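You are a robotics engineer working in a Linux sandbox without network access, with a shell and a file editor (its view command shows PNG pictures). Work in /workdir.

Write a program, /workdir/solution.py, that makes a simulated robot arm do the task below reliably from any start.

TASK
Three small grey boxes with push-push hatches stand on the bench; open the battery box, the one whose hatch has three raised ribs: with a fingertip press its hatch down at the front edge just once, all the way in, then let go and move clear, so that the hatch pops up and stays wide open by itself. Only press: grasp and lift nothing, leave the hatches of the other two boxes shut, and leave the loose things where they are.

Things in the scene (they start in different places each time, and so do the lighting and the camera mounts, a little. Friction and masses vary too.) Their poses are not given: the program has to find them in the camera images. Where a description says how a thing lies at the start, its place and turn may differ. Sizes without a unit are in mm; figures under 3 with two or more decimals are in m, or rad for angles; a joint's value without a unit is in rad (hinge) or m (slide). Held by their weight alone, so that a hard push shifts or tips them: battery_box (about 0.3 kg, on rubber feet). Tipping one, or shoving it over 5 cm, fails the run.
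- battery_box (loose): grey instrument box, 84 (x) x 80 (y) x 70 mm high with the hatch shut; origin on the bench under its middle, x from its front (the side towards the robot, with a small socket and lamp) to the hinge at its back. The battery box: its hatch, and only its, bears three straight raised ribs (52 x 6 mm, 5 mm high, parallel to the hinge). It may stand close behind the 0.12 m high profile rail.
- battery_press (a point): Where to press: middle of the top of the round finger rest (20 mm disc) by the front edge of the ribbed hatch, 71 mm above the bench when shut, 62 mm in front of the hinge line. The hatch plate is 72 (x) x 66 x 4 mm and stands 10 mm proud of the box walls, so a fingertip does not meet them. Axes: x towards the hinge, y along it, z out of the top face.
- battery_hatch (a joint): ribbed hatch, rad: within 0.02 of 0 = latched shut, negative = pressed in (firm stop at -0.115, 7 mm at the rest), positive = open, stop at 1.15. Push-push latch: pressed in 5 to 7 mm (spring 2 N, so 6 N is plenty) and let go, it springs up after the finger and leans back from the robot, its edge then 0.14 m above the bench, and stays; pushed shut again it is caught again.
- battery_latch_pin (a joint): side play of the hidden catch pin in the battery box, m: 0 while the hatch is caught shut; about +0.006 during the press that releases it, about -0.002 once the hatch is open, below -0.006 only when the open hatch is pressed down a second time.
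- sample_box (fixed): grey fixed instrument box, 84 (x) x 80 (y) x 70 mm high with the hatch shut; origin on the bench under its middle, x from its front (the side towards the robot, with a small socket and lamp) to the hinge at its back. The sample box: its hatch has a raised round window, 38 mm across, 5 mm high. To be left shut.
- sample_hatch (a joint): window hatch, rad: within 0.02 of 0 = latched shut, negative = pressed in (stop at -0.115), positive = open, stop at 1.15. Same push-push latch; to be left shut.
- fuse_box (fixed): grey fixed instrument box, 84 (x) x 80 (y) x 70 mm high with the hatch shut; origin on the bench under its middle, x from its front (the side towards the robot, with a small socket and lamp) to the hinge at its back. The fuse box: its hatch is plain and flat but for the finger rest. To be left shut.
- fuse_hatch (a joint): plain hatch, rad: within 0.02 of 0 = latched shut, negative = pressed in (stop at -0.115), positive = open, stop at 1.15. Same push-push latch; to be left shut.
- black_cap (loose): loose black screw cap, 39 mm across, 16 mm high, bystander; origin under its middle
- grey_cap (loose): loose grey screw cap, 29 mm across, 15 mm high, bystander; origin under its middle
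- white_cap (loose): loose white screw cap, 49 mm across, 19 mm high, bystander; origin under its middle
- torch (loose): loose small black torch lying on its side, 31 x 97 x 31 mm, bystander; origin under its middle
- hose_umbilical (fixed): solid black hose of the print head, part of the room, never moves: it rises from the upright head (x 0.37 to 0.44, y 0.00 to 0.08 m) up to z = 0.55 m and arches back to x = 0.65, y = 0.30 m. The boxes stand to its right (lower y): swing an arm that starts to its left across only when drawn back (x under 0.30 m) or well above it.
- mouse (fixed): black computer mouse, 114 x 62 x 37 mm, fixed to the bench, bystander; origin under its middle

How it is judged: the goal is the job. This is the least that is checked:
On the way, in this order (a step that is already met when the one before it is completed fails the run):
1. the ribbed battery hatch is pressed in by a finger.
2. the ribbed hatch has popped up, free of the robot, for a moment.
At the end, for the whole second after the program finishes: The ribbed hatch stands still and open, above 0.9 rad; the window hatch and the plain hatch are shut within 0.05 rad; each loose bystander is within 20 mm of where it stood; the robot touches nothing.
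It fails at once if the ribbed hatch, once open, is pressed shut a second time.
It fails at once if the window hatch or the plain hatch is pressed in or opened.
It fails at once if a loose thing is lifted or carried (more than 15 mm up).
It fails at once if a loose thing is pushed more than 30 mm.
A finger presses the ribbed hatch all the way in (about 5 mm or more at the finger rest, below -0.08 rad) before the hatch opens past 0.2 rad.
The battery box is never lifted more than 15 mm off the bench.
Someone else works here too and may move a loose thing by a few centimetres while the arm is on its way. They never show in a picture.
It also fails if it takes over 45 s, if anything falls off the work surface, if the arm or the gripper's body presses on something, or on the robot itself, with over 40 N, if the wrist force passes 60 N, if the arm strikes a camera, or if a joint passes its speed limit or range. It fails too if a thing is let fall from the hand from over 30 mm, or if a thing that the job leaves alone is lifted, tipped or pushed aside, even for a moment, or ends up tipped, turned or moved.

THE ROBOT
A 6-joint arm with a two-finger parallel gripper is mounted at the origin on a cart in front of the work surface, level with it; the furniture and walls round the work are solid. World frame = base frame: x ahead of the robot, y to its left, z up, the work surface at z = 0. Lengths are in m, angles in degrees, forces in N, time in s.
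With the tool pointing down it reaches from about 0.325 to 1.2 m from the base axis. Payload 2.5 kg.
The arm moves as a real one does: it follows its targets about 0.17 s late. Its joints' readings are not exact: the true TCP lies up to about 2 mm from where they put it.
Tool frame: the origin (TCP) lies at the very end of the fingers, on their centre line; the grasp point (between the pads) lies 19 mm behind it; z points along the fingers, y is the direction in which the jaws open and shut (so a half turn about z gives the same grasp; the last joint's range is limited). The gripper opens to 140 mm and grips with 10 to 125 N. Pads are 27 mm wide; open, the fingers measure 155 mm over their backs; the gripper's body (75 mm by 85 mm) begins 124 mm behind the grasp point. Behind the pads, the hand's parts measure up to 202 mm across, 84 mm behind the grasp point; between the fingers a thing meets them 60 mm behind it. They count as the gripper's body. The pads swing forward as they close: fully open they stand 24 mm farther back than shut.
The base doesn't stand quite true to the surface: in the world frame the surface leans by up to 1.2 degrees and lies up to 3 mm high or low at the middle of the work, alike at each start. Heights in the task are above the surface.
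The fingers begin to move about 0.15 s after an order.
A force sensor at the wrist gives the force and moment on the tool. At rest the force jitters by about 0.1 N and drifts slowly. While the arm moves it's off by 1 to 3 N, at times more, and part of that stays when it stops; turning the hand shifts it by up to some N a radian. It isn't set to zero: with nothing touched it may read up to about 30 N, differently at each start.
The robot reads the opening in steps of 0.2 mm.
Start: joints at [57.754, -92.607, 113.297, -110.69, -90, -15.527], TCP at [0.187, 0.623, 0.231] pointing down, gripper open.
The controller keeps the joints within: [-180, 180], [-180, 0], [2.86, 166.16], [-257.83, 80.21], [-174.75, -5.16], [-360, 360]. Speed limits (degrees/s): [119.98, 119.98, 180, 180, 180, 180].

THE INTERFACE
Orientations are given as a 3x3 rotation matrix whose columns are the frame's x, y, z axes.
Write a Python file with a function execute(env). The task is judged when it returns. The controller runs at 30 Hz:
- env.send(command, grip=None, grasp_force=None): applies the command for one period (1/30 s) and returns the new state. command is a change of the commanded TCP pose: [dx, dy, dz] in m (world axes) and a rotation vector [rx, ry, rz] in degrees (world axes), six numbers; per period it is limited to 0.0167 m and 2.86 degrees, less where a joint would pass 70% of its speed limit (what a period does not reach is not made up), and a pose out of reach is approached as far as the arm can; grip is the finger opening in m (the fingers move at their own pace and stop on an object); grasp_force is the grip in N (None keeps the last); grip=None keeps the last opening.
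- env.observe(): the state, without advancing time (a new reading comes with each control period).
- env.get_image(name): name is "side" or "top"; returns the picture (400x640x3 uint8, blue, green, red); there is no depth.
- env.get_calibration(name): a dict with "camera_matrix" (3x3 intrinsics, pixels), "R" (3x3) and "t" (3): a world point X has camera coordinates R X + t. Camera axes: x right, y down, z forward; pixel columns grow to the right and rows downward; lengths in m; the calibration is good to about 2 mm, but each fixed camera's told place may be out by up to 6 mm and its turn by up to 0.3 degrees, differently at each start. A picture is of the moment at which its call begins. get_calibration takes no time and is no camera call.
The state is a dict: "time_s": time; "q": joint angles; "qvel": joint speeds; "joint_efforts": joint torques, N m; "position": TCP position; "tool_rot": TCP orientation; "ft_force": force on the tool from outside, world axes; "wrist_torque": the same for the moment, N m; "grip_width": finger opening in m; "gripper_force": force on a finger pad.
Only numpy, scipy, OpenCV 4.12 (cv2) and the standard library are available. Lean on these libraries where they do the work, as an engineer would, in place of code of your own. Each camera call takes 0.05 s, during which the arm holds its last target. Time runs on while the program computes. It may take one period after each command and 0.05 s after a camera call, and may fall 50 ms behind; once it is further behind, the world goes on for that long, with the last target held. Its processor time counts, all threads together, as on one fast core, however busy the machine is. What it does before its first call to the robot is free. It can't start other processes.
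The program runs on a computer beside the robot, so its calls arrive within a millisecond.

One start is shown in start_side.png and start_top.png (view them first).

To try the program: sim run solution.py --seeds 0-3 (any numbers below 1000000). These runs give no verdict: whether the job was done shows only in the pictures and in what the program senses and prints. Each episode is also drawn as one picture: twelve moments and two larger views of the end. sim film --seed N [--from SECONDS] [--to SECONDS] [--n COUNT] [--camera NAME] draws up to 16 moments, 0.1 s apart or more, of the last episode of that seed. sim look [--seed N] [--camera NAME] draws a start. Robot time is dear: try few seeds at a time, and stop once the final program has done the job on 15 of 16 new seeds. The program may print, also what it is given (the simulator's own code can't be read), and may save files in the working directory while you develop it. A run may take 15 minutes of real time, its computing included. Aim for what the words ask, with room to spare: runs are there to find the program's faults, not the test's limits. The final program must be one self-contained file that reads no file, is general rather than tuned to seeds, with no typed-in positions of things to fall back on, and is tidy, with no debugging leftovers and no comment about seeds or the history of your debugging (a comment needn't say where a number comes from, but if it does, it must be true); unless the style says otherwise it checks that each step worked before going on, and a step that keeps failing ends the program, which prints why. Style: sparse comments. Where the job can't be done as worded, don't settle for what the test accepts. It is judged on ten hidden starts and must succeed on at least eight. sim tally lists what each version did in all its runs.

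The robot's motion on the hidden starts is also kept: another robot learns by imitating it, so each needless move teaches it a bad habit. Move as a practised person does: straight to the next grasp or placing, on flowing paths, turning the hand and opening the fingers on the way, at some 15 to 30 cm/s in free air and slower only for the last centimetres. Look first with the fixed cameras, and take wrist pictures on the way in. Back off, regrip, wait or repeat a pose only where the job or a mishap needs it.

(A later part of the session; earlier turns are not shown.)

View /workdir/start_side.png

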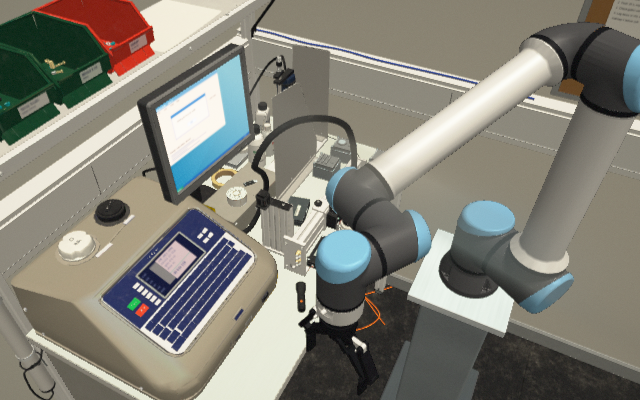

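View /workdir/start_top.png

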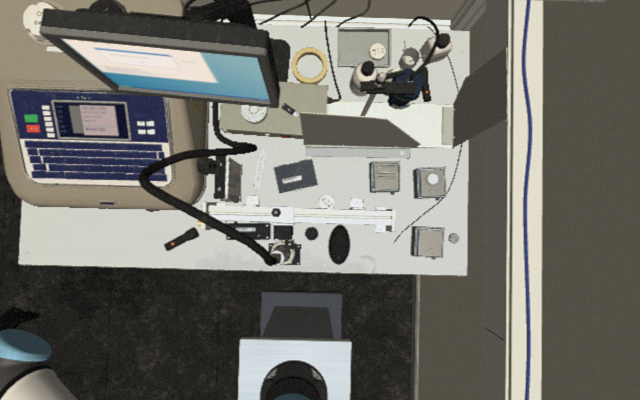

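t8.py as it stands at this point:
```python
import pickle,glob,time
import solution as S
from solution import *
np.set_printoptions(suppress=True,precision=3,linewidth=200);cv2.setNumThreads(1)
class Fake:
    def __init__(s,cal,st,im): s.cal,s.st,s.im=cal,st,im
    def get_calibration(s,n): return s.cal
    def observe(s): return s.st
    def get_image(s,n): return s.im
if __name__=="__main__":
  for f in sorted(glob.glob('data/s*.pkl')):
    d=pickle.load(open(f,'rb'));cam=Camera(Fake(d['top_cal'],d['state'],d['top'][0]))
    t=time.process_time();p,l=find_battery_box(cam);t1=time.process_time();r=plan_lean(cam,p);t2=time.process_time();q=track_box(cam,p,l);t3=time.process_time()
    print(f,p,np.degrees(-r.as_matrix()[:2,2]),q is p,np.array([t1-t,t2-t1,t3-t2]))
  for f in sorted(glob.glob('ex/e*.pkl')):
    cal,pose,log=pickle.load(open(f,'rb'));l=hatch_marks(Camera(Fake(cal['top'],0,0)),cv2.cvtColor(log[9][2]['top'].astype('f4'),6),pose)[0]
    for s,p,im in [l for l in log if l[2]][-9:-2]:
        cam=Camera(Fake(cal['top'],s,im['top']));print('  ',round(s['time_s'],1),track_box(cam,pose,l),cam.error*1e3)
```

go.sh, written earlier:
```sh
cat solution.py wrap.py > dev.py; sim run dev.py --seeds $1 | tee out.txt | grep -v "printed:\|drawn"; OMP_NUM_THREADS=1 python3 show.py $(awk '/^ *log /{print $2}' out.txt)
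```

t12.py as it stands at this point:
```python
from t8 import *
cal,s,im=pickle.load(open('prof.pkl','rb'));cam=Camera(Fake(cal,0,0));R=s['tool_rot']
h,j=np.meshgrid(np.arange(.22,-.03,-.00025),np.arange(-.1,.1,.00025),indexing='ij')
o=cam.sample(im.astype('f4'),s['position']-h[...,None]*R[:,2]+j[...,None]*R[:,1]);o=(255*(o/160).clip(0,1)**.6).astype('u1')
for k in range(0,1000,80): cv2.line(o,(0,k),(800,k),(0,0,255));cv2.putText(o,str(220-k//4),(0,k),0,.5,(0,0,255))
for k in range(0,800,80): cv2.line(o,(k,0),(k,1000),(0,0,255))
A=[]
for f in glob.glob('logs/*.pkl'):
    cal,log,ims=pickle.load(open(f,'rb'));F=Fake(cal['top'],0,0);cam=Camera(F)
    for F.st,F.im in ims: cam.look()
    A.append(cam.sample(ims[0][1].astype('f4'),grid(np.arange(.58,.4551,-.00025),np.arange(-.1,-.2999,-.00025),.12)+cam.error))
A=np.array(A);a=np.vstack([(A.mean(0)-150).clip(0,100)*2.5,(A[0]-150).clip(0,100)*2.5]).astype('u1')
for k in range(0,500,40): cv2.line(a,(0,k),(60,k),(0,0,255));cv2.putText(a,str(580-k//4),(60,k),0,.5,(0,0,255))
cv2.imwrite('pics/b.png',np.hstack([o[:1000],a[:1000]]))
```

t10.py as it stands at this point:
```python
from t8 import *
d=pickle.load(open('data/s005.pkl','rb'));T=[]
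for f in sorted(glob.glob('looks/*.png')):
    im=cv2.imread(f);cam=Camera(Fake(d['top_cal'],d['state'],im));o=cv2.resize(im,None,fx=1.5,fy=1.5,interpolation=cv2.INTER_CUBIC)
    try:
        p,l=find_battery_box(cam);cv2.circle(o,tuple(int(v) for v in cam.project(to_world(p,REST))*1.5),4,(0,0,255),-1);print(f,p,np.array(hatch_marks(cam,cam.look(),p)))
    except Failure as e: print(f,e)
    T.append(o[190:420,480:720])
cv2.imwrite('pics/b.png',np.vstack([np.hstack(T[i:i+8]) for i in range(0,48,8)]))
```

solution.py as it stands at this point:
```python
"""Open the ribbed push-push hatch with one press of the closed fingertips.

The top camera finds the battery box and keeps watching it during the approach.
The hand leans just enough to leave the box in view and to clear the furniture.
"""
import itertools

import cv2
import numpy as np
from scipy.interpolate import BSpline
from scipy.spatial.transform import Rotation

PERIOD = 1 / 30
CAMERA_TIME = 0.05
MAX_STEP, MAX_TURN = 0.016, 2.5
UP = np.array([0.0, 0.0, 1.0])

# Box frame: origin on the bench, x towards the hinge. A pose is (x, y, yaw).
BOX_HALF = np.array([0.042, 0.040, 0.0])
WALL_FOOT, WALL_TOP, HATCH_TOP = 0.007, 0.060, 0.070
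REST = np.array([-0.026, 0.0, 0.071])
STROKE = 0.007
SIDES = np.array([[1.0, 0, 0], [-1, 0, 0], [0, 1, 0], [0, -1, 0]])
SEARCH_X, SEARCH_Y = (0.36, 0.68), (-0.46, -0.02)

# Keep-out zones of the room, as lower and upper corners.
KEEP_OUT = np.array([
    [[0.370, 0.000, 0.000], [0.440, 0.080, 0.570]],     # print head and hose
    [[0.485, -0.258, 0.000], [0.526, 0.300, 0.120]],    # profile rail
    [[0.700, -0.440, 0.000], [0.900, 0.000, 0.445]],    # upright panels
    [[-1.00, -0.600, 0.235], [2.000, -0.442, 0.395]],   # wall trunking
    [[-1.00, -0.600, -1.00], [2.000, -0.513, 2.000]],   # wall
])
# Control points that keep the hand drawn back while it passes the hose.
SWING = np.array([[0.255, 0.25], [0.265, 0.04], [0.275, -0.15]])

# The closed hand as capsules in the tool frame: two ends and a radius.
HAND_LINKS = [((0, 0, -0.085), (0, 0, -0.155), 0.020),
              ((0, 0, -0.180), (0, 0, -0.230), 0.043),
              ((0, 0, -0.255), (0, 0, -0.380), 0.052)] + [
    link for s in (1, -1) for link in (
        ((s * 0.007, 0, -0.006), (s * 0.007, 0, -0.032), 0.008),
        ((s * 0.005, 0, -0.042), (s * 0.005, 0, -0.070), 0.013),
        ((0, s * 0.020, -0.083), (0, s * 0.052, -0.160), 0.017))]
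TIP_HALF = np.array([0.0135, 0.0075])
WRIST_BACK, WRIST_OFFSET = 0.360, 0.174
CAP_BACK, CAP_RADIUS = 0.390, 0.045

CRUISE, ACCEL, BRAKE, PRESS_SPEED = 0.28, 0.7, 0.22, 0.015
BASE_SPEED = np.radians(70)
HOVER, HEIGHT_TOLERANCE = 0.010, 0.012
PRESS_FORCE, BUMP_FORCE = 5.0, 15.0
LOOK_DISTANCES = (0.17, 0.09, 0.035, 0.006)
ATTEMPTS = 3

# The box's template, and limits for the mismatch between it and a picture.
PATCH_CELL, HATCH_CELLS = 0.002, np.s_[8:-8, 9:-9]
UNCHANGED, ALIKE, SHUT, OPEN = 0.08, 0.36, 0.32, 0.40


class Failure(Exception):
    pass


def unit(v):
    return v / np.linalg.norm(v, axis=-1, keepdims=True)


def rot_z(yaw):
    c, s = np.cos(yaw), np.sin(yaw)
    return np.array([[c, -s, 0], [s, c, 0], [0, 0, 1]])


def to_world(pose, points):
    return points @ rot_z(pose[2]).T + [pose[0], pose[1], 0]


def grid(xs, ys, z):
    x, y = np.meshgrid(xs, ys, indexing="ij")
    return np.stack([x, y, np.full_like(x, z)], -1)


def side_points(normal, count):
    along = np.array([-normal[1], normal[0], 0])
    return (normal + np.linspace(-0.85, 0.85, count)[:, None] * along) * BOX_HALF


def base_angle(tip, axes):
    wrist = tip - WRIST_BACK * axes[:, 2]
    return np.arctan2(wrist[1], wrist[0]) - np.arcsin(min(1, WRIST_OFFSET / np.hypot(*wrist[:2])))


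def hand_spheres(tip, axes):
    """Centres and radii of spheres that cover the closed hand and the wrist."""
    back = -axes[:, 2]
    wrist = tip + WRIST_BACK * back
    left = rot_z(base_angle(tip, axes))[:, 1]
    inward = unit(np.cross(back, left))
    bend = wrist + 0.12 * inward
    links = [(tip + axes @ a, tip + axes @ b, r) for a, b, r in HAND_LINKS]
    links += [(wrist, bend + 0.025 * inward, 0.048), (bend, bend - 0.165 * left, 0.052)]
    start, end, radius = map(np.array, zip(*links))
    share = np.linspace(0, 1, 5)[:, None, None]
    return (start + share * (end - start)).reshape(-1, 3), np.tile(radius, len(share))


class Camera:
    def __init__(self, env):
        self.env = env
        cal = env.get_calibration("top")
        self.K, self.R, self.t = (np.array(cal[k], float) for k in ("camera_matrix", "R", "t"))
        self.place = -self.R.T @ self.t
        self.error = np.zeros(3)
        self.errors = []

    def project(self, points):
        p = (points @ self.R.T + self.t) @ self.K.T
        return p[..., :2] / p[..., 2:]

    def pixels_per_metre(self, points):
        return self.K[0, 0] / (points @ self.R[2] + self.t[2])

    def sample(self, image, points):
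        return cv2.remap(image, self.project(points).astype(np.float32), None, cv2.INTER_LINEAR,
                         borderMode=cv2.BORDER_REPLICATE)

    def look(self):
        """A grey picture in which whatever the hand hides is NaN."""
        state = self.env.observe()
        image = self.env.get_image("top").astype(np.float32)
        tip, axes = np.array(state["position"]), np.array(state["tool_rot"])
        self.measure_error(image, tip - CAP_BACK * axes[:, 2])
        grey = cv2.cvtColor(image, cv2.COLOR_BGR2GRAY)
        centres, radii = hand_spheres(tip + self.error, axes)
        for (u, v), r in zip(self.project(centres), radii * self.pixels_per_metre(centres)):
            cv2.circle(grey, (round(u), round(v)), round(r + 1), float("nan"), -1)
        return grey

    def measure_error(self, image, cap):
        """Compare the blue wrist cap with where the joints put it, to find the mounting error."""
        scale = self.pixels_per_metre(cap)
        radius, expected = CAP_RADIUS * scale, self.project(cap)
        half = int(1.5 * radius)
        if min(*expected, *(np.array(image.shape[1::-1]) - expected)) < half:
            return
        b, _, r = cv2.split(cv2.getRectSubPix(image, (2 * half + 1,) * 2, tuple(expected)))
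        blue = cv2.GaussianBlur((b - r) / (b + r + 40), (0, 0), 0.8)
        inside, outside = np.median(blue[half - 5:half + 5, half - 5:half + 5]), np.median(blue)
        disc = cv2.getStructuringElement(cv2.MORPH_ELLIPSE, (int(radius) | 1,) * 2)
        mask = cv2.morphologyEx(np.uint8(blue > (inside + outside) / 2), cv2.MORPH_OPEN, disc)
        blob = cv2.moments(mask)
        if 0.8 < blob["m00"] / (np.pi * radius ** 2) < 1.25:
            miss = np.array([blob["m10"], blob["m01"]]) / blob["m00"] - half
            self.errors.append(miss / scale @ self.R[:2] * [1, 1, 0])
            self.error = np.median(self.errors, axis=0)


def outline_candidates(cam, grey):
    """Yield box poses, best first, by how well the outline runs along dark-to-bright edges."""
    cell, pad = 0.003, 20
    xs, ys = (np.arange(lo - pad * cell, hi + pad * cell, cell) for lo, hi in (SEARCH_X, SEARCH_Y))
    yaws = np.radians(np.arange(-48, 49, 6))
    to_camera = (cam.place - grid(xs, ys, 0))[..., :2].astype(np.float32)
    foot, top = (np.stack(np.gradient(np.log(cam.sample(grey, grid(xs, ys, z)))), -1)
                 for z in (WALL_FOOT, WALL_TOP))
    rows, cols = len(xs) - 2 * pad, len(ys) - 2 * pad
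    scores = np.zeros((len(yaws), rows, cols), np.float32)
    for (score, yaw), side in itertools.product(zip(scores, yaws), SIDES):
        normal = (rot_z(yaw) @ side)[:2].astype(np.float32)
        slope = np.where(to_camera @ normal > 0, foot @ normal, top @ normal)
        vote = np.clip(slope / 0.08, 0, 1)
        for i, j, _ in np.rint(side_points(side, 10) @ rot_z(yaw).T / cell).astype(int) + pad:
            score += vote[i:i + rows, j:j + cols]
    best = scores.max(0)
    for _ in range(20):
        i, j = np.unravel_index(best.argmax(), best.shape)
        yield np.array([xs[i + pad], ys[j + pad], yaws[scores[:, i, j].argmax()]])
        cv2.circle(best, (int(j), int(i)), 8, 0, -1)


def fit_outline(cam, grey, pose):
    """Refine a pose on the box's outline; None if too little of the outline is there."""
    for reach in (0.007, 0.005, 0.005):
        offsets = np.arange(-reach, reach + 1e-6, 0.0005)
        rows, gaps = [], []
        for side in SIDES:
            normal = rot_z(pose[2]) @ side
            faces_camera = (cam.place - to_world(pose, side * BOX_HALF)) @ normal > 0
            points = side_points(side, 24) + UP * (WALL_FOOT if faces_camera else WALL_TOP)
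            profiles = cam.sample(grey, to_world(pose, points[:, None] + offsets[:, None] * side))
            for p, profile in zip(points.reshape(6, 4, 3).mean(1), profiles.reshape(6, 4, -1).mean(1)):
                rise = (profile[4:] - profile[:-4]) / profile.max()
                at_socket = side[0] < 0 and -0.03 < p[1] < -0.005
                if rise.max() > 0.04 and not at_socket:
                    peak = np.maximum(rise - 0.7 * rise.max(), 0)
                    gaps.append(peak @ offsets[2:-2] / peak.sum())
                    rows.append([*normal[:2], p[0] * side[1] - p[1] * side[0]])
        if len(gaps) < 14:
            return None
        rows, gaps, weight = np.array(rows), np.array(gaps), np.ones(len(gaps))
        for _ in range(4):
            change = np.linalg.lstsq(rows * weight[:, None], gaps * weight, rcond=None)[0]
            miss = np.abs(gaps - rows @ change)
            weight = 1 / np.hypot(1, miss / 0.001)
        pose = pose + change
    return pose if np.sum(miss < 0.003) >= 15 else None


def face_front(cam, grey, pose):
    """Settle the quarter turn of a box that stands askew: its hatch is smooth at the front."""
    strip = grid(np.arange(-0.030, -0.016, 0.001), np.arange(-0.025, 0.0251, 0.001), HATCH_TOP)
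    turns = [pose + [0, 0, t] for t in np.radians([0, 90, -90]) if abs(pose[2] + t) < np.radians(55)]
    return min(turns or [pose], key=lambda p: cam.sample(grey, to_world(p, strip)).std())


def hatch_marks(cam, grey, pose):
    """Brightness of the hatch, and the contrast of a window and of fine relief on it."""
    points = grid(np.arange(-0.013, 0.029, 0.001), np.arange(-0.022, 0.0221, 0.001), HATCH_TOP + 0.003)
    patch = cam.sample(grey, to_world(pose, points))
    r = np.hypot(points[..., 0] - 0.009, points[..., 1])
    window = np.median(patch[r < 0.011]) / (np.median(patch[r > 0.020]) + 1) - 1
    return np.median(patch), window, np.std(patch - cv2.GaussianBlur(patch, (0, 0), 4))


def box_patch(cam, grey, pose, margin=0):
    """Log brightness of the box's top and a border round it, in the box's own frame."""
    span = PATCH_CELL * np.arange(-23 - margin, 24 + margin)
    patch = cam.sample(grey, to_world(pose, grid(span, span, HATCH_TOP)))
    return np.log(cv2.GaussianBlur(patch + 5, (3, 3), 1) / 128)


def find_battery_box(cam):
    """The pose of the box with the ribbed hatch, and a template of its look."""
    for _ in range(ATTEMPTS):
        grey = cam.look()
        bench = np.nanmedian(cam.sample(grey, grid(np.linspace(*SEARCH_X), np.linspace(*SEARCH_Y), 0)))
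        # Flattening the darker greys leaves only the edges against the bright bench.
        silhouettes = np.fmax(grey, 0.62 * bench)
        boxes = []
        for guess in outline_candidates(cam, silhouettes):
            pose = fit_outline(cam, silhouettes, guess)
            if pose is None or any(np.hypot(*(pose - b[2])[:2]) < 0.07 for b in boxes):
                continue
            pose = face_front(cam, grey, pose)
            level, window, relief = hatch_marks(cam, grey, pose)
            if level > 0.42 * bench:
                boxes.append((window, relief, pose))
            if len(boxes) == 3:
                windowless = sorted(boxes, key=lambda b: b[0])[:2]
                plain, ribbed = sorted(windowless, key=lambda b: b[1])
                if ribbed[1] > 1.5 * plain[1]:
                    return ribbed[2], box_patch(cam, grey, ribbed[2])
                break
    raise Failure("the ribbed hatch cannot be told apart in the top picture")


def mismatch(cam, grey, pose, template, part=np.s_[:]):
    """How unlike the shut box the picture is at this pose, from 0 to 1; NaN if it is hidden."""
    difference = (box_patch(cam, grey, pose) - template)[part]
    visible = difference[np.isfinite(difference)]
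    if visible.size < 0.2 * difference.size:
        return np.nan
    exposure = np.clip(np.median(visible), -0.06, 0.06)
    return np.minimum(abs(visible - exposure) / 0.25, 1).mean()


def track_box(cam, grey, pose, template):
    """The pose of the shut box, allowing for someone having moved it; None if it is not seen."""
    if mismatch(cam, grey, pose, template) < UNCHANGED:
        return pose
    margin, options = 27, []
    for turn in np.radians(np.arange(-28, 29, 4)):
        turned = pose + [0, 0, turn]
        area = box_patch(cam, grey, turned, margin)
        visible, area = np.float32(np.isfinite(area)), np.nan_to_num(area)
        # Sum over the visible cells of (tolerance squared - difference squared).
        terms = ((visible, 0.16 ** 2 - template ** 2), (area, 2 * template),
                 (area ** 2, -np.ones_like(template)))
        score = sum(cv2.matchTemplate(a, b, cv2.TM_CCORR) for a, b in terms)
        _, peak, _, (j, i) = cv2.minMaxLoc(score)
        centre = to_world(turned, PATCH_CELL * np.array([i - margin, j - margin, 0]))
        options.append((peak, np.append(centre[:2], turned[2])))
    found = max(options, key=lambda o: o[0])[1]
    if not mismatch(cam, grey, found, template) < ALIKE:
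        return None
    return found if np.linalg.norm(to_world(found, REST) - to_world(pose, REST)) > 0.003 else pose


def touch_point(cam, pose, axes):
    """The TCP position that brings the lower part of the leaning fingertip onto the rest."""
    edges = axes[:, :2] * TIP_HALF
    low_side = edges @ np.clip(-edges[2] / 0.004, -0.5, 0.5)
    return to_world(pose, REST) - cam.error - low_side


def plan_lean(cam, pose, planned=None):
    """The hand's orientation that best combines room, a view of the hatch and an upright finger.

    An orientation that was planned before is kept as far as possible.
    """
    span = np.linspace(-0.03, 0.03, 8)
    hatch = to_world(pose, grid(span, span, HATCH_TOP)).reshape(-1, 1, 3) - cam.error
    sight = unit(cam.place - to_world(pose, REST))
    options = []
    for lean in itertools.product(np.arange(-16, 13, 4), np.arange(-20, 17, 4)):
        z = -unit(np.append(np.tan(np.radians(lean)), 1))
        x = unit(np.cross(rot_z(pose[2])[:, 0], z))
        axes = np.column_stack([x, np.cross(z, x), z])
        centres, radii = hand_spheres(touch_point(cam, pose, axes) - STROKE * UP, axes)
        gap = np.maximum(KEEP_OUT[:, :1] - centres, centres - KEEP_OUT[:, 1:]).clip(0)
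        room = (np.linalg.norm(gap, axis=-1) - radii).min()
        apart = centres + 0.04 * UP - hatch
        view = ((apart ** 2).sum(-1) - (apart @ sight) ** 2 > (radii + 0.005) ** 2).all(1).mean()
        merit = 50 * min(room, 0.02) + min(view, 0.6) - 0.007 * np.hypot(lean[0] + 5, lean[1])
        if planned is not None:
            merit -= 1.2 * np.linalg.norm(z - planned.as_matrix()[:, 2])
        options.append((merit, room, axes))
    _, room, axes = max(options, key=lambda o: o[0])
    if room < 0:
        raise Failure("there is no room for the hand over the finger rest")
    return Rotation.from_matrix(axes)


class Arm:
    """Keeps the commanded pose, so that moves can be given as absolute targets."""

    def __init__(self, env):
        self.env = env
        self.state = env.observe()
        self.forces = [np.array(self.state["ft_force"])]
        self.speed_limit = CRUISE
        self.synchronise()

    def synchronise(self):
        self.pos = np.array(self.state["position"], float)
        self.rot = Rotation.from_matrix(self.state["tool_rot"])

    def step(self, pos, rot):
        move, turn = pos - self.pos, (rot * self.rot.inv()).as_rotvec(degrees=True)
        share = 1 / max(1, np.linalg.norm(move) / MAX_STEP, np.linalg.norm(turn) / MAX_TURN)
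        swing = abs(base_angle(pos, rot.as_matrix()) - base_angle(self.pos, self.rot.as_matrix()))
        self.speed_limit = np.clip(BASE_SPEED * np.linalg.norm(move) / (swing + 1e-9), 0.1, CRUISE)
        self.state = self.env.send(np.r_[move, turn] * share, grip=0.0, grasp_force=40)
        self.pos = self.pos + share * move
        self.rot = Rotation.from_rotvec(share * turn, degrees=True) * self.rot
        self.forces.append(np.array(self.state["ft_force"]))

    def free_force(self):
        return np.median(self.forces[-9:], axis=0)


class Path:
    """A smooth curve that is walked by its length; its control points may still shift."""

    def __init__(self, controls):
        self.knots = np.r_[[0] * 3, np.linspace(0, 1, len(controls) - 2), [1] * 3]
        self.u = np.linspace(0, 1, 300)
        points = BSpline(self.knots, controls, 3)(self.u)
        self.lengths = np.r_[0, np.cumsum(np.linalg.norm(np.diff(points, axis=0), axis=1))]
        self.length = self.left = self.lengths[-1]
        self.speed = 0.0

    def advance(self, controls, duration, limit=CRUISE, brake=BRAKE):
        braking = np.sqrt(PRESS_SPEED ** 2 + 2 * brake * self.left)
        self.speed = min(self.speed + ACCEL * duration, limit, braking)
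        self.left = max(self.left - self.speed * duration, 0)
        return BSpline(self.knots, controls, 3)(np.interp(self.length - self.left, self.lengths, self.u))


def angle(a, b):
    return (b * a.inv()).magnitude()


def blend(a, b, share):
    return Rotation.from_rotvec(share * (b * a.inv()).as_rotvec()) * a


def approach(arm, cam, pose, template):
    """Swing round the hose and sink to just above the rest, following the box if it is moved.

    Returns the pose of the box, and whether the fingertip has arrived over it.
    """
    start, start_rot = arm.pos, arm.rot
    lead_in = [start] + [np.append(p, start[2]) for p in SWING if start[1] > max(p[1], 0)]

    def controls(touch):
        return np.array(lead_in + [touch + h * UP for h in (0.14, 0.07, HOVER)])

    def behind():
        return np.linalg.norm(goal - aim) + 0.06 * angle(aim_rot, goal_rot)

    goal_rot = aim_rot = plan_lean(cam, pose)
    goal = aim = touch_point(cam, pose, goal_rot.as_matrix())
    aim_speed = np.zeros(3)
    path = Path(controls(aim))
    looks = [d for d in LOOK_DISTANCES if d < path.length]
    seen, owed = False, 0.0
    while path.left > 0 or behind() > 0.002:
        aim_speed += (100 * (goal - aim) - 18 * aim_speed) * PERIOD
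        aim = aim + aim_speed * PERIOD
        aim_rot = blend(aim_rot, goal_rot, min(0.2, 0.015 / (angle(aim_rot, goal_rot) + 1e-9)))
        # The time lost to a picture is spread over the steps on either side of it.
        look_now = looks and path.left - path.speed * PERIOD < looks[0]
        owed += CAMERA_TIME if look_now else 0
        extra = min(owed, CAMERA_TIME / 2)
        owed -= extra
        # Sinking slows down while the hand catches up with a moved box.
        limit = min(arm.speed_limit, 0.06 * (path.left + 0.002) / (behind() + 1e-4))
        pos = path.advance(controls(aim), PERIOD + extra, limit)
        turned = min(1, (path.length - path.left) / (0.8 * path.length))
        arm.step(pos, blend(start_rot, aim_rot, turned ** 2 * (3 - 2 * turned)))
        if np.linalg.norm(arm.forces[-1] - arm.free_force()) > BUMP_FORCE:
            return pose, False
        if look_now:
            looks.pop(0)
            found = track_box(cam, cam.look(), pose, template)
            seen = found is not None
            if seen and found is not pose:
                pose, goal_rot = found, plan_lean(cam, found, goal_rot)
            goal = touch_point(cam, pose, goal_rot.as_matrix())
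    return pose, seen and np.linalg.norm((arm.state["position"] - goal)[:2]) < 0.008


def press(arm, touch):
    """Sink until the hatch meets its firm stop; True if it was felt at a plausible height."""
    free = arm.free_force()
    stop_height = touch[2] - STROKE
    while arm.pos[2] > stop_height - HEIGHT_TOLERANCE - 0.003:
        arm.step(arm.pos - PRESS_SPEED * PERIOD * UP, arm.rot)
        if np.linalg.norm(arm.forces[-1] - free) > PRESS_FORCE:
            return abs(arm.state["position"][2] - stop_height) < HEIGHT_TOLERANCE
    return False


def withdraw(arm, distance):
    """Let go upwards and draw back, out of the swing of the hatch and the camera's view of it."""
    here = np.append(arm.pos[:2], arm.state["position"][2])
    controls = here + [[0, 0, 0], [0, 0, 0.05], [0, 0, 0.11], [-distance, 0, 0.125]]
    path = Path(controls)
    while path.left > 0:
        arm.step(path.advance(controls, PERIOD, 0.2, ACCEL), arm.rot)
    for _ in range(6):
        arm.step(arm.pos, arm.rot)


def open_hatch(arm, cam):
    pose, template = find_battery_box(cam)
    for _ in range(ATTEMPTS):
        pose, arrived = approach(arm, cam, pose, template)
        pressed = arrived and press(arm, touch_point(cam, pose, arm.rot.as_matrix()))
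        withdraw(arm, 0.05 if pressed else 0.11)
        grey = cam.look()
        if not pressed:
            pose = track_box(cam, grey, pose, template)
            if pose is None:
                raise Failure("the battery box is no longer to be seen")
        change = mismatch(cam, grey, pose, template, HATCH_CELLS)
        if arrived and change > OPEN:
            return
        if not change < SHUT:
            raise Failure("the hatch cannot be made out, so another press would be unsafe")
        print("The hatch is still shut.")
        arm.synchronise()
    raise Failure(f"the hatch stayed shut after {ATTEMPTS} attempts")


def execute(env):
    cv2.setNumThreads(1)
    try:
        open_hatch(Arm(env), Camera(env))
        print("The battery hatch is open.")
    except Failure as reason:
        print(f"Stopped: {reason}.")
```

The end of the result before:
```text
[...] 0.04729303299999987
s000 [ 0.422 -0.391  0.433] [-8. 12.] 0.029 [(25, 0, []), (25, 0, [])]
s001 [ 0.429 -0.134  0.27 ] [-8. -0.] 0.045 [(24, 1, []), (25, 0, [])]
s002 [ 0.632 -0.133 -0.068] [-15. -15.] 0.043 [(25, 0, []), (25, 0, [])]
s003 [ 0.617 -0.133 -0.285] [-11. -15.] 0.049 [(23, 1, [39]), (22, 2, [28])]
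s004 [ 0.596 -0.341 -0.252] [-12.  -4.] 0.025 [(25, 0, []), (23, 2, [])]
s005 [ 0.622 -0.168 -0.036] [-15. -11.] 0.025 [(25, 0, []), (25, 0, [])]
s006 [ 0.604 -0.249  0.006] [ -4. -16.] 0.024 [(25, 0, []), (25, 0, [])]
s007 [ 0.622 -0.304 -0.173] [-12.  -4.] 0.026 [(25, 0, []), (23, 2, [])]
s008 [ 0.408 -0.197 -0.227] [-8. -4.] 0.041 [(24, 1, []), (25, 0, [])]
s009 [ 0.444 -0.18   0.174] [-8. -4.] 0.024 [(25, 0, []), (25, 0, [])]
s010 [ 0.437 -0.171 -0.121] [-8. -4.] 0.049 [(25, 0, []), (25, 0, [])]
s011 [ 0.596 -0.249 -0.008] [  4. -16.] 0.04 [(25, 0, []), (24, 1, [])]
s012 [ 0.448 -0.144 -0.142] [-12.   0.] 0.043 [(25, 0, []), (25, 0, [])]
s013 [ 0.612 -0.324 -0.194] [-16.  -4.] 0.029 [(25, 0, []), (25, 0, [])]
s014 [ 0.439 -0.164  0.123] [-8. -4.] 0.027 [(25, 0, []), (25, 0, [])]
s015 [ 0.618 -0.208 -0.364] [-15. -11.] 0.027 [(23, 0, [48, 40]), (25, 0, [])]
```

```bash
cd /workdir; python3 - <<'E'
s=open('solution.py').read()
def rep(a,b):
    global s
    assert s.count(a)==1,a
    s=s.replace(a,b)
rep("np.arange(-20, 17, 4)","np.arange(-20, 21, 4)")
rep('''    return pose, seen and np.linalg.norm((arm.state["position"] - goal)[:2]) < 0.008''','''    for _ in range(15):
        if np.linalg.norm((arm.state["position"] - goal)[:2]) < 0.004:
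            return pose, seen
        arm.step(goal + HOVER * UP, arm.rot)
    return pose, False''')
rep('''        return None
    return found if np''','''        return None
    # A bright hatch is as light as the bare bench, so the pattern has to agree as well.
    patch = box_patch(cam, grey, found)
    visible = np.isfinite(patch)
    if np.corrcoef(patch[visible], template[visible])[0, 1] < 0.6:
        return None
    return found if np''')
open('solution.py','w').write(s)
E
export OMP_NUM_THREADS=1; python3 kin.py | cut -c20-; python3 syn.py | cut -c1-5,40-; cat > t13.py <<'E'
from t8 import *
cc=np.corrcoef;C=[]
np.corrcoef=lambda a,b:(C.append(round(float(cc(a,b)[0,1]),2)),cc(a,b))[1]
for f in glob.glob('logs/*.pkl'):
    cal,log,ims=pickle.load(open(f,'rb'));F=Fake(cal['top'],*ims[0]);cam=Camera(F);p,l=find_battery_box(cam);C.clear();n=[]
    for F.st,F.im in ims[:5]:
        q=track_box(cam,cam.look(),p,l);n.append(q is not None);p=p if q is None else q
    print(f,C,n)
E
python3 t13.py
```

```text
 [ 0.572 -0.18   0.   ] 2 True lean [ -0. -20.] room hose/rail/panel/trunk/wall [ 38.   7.  65.  66. 125.] 209
 [ 0.567 -0.18   0.   ] 2 True lean [  0. -20.] room hose/rail/panel/trunk/wall [ 38.   2.  65.  67. 125.] 210
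 [ 0.562 -0.18   0.   ] NO ROOM
 [ 0.578 -0.13   0.4  ] 2 True lean [  7. -16.] room hose/rail/panel/trunk/wall [ 38.  14.  50. 104. 166.] 208
 [ 0.578 -0.24  -0.4  ] 2 True lean [  7. -19.] room hose/rail/panel/trunk/wall [47. 16. 50. 26. 79.] 212
 [ 0.57 -0.26  0.  ] 2 True lean [ -1. -12.] room hose/rail/panel/trunk/wall [ 60.   4.  90.  49. 110.] 221
 [ 0.655 -0.13   0.   ] 2 True lean [-15. -15.] room hose/rail/panel/trunk/wall [ 68.  47.  43. 120. 191.] 221
 [ 0.63  -0.095 -0.3  ] 2 True lean [-15. -15.] room hose/rail/panel/trunk/wall [ 35.  32.  68. 143. 203.] 222
 [ 0.6   -0.095  0.3  ] 2 True lean [ -0. -16.] room hose/rail/panel/trunk/wall [ 37.  23.  59. 133. 176.] 209
 [ 0.43  -0.095  0.   ] 2 True lean [-8. -4.] room hose/rail/panel/trunk/wall [ 43.  61. 248. 239. 297.] 197
 [ 0.42 -0.05  0.3 ] 2 True lean [-8. -4.] room hose/rail/panel/trunk/wall [ 22.  70. 259. 264. 324.] 195
 [ 0.42 -0.42  0.4 ] 2 True lean [-11.  19.] room hose/rail/panel/trunk/wall [ 47. 141. 261.   3.  65.] 212
 [ 0.42 -0.43  0.1 ] 2 True lean [-11.  19.] room hose/rail/panel/trunk/wall [ 47. 152. 260.  -0.  62.] 212
 [ 0.62  -0.385  0.3  ] 2 True lean [-12.   8.] room hose/rail/panel/trunk/wall [45. 90. 64. 22. 93.] 222
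 [ 0.385 -0.2    0.   ] 2 True lean [-8. -0.] room hose/rail/panel/trunk/wall [ 53.  97. 272. 190. 261.] 196
 [ 0.465 -0.2    0.   ] 2 True lean [-8. -0.] room hose/rail/panel/trunk/wall [ 53.  31. 213. 178. 248.] 199
 [ 0.48 -0.31  0.  ] 2 True lean [-4.  0.] room hose/rail/panel/trunk/wall [ 42.  44. 187.  66. 137.] 206

s000 .048 [(25, 0, []), (25, 0, [])]
s001 .028 [(24, 1, []), (25, 0, [])]
s002  0.033 [(25, 0, []), (25, 0, [])]
s003  0.028 [(23, 2, []), (22, 3, [])]
s004  0.051 [(25, 0, []), (23, 2, [])]
s005  0.041 [(25, 0, []), (25, 0, [])]
s006  0.05 [(25, 0, []), (25, 0, [])]
s007  0.031 [(25, 0, []), (23, 2, [])]
s008 .028 [(24, 1, []), (25, 0, [])]
s009 .028 [(25, 0, []), (25, 0, [])]
s010 .027 [(25, 0, []), (25, 0, [])]
s011  0.029 [(25, 0, []), (24, 1, [])]
s012  0.029 [(25, 0, []), (25, 0, [])]
s013  0.029 [(25, 0, []), (25, 0, [])]
s014 .027 [(25, 0, []), (25, 0, [])]
s015  0.03 [(23, 2, []), (25, 0, [])]
logs/07863.pkl [0.99, 0.99] [True, True, True, True, True]
logs/56121.pkl [] [True, True, True, True, True]
logs/23629.pkl [0.92] [True, True, True]
logs/07649.pkl [] [True, True, True, True, True]
logs/94740.pkl [] [True, True, True, True, True]
logs/37174.pkl [] [True, True, True, True, True]
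logs/96497.pkl [] [True, True, True, True, True]
logs/38802.pkl [0.88, 0.86] [True, True, True, True, True]
logs/81959.pkl [] [True, True, True, True, True]
logs/62642.pkl [] [True, True, True, True, True]
logs/55870.pkl [] [True, True, True, True, True]
logs/94352.pkl [] [True, True, True, True, True]
logs/87093.pkl [0.96, 0.96, 0.97, 0.97] [True, True, True, True, True]
```

```bash
cd /workdir; python3 - <<'E'
s=open('solution.py').read()
def rep(a,b):
    global s
    assert s.count(a)==1,a
    s=s.replace(a,b)
rep('''    return to_world(pose, REST) - cam.error - low_side
''','''    point = to_world(pose, REST) - cam.error - low_side
    # Close behind the rail, use the far half of the rest.
    if point[0] > RAIL[0, 0] and point[1] > RAIL[0, 1] - 0.02:
        point[0] += np.clip(RAIL[1, 0] + 0.028 - point[0], 0, 0.006)
    return point
''')
rep("    [[0.485, -0.258, 0.000], [0.526, 0.300, 0.120]],    # profile rail\n","")
rep("KEEP_OUT = np.array([\n","RAIL = np.array([[0.485, -0.258, 0.000], [0.526, 0.300, 0.120]])\nKEEP_OUT = np.array([\n    RAIL,\n")
open('solution.py','w').write(s)
E
export OMP_NUM_THREADS=1; python3 kin.py | head -6| cut -c20-; bash go.sh 1004
```

View /workdir/pics/a.png

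```text
 [ 0.572 -0.18   0.   ] 2 True lean [  7. -16.] room hose/rail/panel/trunk/wall [ 14.  38.  51.  75. 125.] 209
 [ 0.567 -0.18   0.   ] 2 True lean [ -0. -20.] room hose/rail/panel/trunk/wall [  8.  38.  65.  66. 125.] 209
 [ 0.562 -0.18   0.   ] 2 True lean [  0. -20.] room hose/rail/panel/trunk/wall [  3.  38.  65.  67. 125.] 210
 [ 0.578 -0.13   0.4  ] 2 True lean [ 10. -19.] room hose/rail/panel/trunk/wall [ 17.  38.  26.  83. 145.] 208
 [ 0.578 -0.24  -0.4  ] 2 True lean [  7. -19.] room hose/rail/panel/trunk/wall [16. 47. 50. 26. 78.] 212
 [ 0.57 -0.26  0.  ] 2 True lean [ -1. -15.] room hose/rail/panel/trunk/wall [11. 60. 84. 32. 91.] 220
seed 1004: ran (8.47 s)
  peaks (forces smoothed over 0.04 s; joint_speed as a share of its limit): {'wrist_N': 9.8, 'joint_speed': 0.59}; upsets: ['battery_box was moved 32 mm at 3.8 s']
    The battery hatch is open.
    log 23629
1 run
23629 pose [ 0.572 -0.183 -0.01 ] lean [ 11. -16.] touch/stop z [77.3 70.4] aim err [1.3 0.1] drift 1.6 room 16 camerr [-0.2 -8.9] qv [71. 41. 22. 32. 19. 78.]
```

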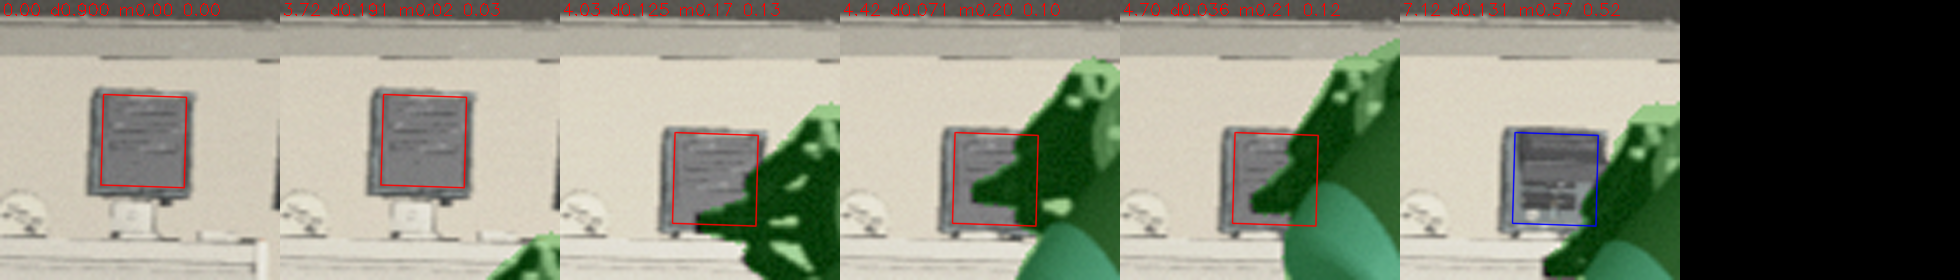

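```bash
cd /workdir; python3 - <<'E'
s=open('solution.py').read()
a='''            found = track_box(cam, cam.look(), pose, template)
            seen = found is not None
            if seen and found is not pose:
'''
assert a in s
s=s.replace(a,'''            grey = cam.look()
            found = track_box(cam, grey, pose, template)
            # If the hand blocks the very last picture, the one before it stands.
            blocked = not looks and np.isnan(mismatch(cam, grey, pose, template))
            seen = found is not None or (seen and blocked)
            if found is not None and found is not pose:
''')
open('solution.py','w').write(s)
E
sim run solution.py --seeds 2000-2007 | tee f1.txt | grep -v "printed:\|drawn"
```

```text
seed 2000: ran (8.47 s)
  peaks (forces smoothed over 0.04 s; joint_speed as a share of its limit): {'wrist_N': 9.07, 'joint_speed': 0.58}; upsets: ['battery_box was moved 18 mm at 3.5 s']
    The battery hatch is open.
seed 2001: ran (8.73 s)
  peaks (forces smoothed over 0.04 s; joint_speed as a share of its limit): {'wrist_N': 10.93, 'joint_speed': 0.59}
    The battery hatch is open.
seed 2002: ran (8.27 s)
  peaks (forces smoothed over 0.04 s; joint_speed as a share of its limit): {'wrist_N': 8.17, 'joint_speed': 0.6}
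    The battery hatch is open.
seed 2003: ran (8.73 s)
  peaks (forces smoothed over 0.04 s; joint_speed as a share of its limit): {'wrist_N': 9.52, 'joint_speed': 0.59}
    The battery hatch is open.
seed 2004: ran (8.27 s)
  peaks (forces smoothed over 0.04 s; joint_speed as a share of its limit): {'wrist_N': 10.02, 'joint_speed': 0.6}; upsets: ['battery_box was moved 35 mm at 3.2 s']
    The battery hatch is open.
seed 2005: ran (9.0 s)
  peaks (forces smoothed over 0.04 s; joint_speed as a share of its limit): {'wrist_N': 10.86, 'joint_speed': 0.6}; upsets: ['battery_box was moved 27 mm at 4.4 s']
    The battery hatch is open.
seed 2006: ran (8.2 s)
  peaks (forces smoothed over 0.04 s; joint_speed as a share of its limit): {'wrist_N': 10.31, 'joint_speed': 0.59}; upsets: ['battery_box was moved 24 mm at 3.3 s']
    The battery hatch is open.
seed 2007: ran (8.67 s)
  peaks (forces smoothed over 0.04 s; joint_speed as a share of its limit): {'wrist_N': 8.99, 'joint_speed': 0.6}; upsets: ['battery_box was moved 34 mm at 3.9 s']
    The battery hatch is open.
8 run
```

```bash
cd /workdir; sim run solution.py --seeds 2008-2015 | tee f2.txt | grep -v "printed:\|drawn"; python3 - <<'E'
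import cv2,numpy as np,re
fs=re.findall(r"picture: (\S+)",open('f1.txt').read()+open('f2.txt').read());T=[]
for f in fs:
    im=cv2.imread(f);t=np.hstack([cv2.resize(im[825:1005,300:480],None,fx=1.5,fy=1.5,interpolation=cv2.INTER_CUBIC),cv2.resize(im[795:935,875:985],(212,270),interpolation=cv2.INTER_CUBIC)])
    cv2.putText(t,f[-8:-4],(3,18),0,.6,(0,0,255),2);T.append(t)
cv2.imwrite('pics/b.png',np.vstack([np.hstack(T[i:i+4]) for i in range(0,16,4)]))
E
sim tally
```

View /workdir/pics/b.png

```text
seed 2008: ran (8.68 s, 0.05 s of it while the program computed)
  peaks (forces smoothed over 0.04 s; joint_speed as a share of its limit): {'wrist_N': 9.31, 'joint_speed': 0.6}
    The battery hatch is open.
seed 2009: ran (8.53 s)
  peaks (forces smoothed over 0.04 s; joint_speed as a share of its limit): {'wrist_N': 10.19, 'joint_speed': 0.57}; upsets: ['battery_box was moved 31 mm at 3.7 s']
    The battery hatch is open.
seed 2010: ran (8.63 s)
  peaks (forces smoothed over 0.04 s; joint_speed as a share of its limit): {'wrist_N': 7.88, 'joint_speed': 0.6}
    The battery hatch is open.
seed 2011: ran (8.8 s)
  peaks (forces smoothed over 0.04 s; joint_speed as a share of its limit): {'wrist_N': 8.42, 'joint_speed': 0.59}; upsets: ['battery_box was moved 30 mm at 4.4 s']
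    The battery hatch is open.
seed 2012: ran (8.97 s)
  peaks (forces smoothed over 0.04 s; joint_speed as a share of its limit): {'wrist_N': 9.63, 'joint_speed': 0.6}
    The battery hatch is open.
seed 2013: ran (8.8 s)
  peaks (forces smoothed over 0.04 s; joint_speed as a share of its limit): {'wrist_N': 11.15, 'joint_speed': 0.59}; upsets: ['battery_box was moved 24 mm at 3.9 s']
    The battery hatch is open.
seed 2014: ran (8.67 s)
  peaks (forces smoothed over 0.04 s; joint_speed as a share of its limit): {'wrist_N': 8.43, 'joint_speed': 0.6}; upsets: ['battery_box was moved 28 mm at 3.9 s']
    The battery hatch is open.
seed 2015: ran (8.53 s)
  peaks (forces smoothed over 0.04 s; joint_speed as a share of its limit): {'wrist_N': 12.36, 'joint_speed': 0.58}; upsets: ['battery_box was moved 31 mm at 3.7 s']
    The battery hatch is open.
8 run
version 1, grab.py: 16 runs, on seeds 0-15; peak wrist force 0 N, highest fall 0 mm, largest shift of a thing to be left alone 0 mm
version 2, explore.py: 4 runs, on seeds 0-3; peak wrist force 48 N, highest fall 0 mm, largest shift of a thing to be left alone 0 mm
version 3, dev.py: 3 runs, on seeds 0-2; peak wrist force 10 N, highest fall 0 mm, largest shift of a thing to be left alone 0 mm
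version 4, dev.py: 6 runs, on seeds 2-7; peak wrist force 11 N, highest fall 0 mm, largest shift of a thing to be left alone 0 mm
version 5, dev.py: 4 runs, on seeds 213,233,237-238; peak wrist force 11 N, highest fall 0 mm, largest shift of a thing to be left alone 0 mm
version 6, dev2.py: 1 runs, on seeds 2; peak wrist force 10 N, highest fall 0 mm, largest shift of a thing to be left alone 0 mm
version 7, solution.py: 8 runs, on seeds 1000-1007; peak wrist force 11 N, highest fall 0 mm, largest shift of a thing to be left alone 0 mm
version 8, dev.py: 1 runs, on seeds 1004; peak wrist force 2 N, highest fall 0 mm, largest shift of a thing to be left alone 0 mm
version 9, prof.py: 1 runs, on seeds 3; peak wrist force 1 N, highest fall 0 mm, largest shift of a thing to be left alone 0 mm
version 10, dev.py: 1 runs, on seeds 1004; peak wrist force 10 N, highest fall 0 mm, largest shift of a thing to be left alone 0 mm
version 11, solution.py as it stands: 16 runs, on seeds 2000-2015; peak wrist force 12 N, highest fall 0 mm, largest shift of a thing to be left alone 0 mm
```

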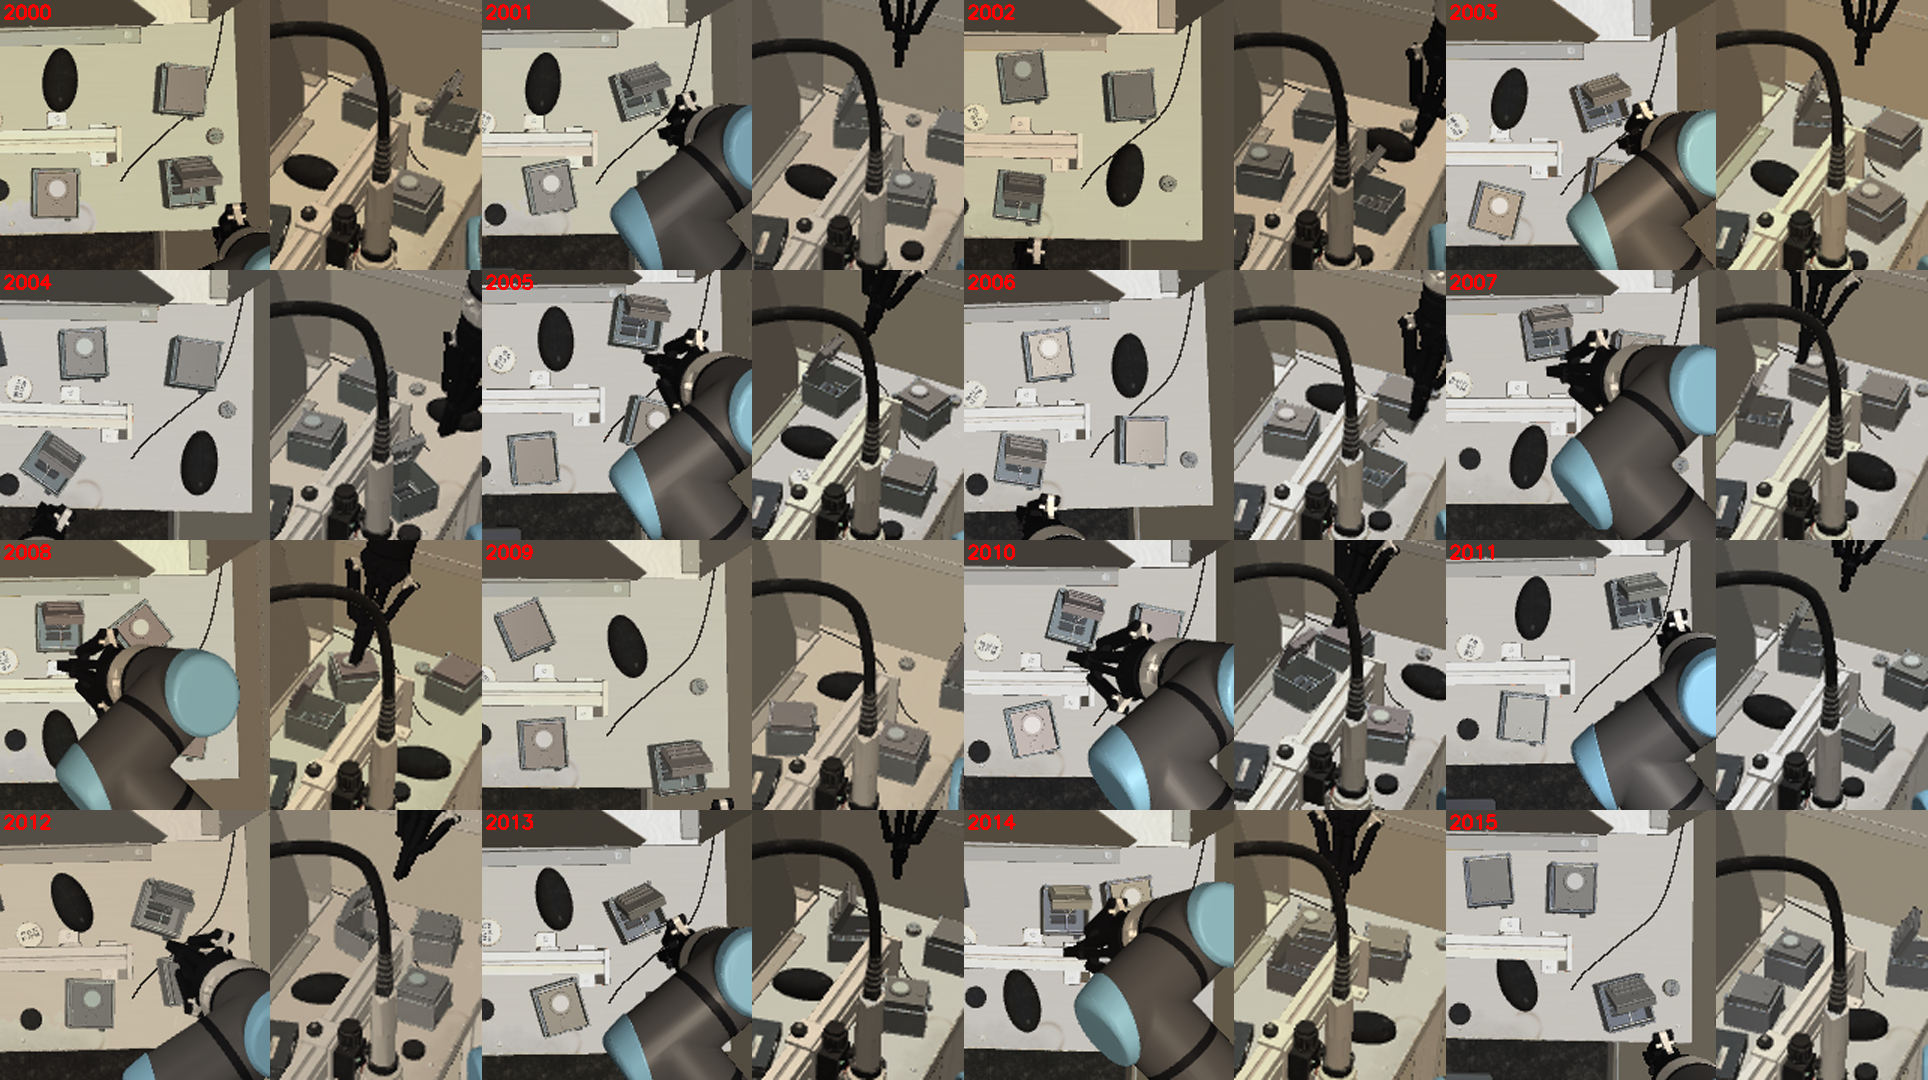

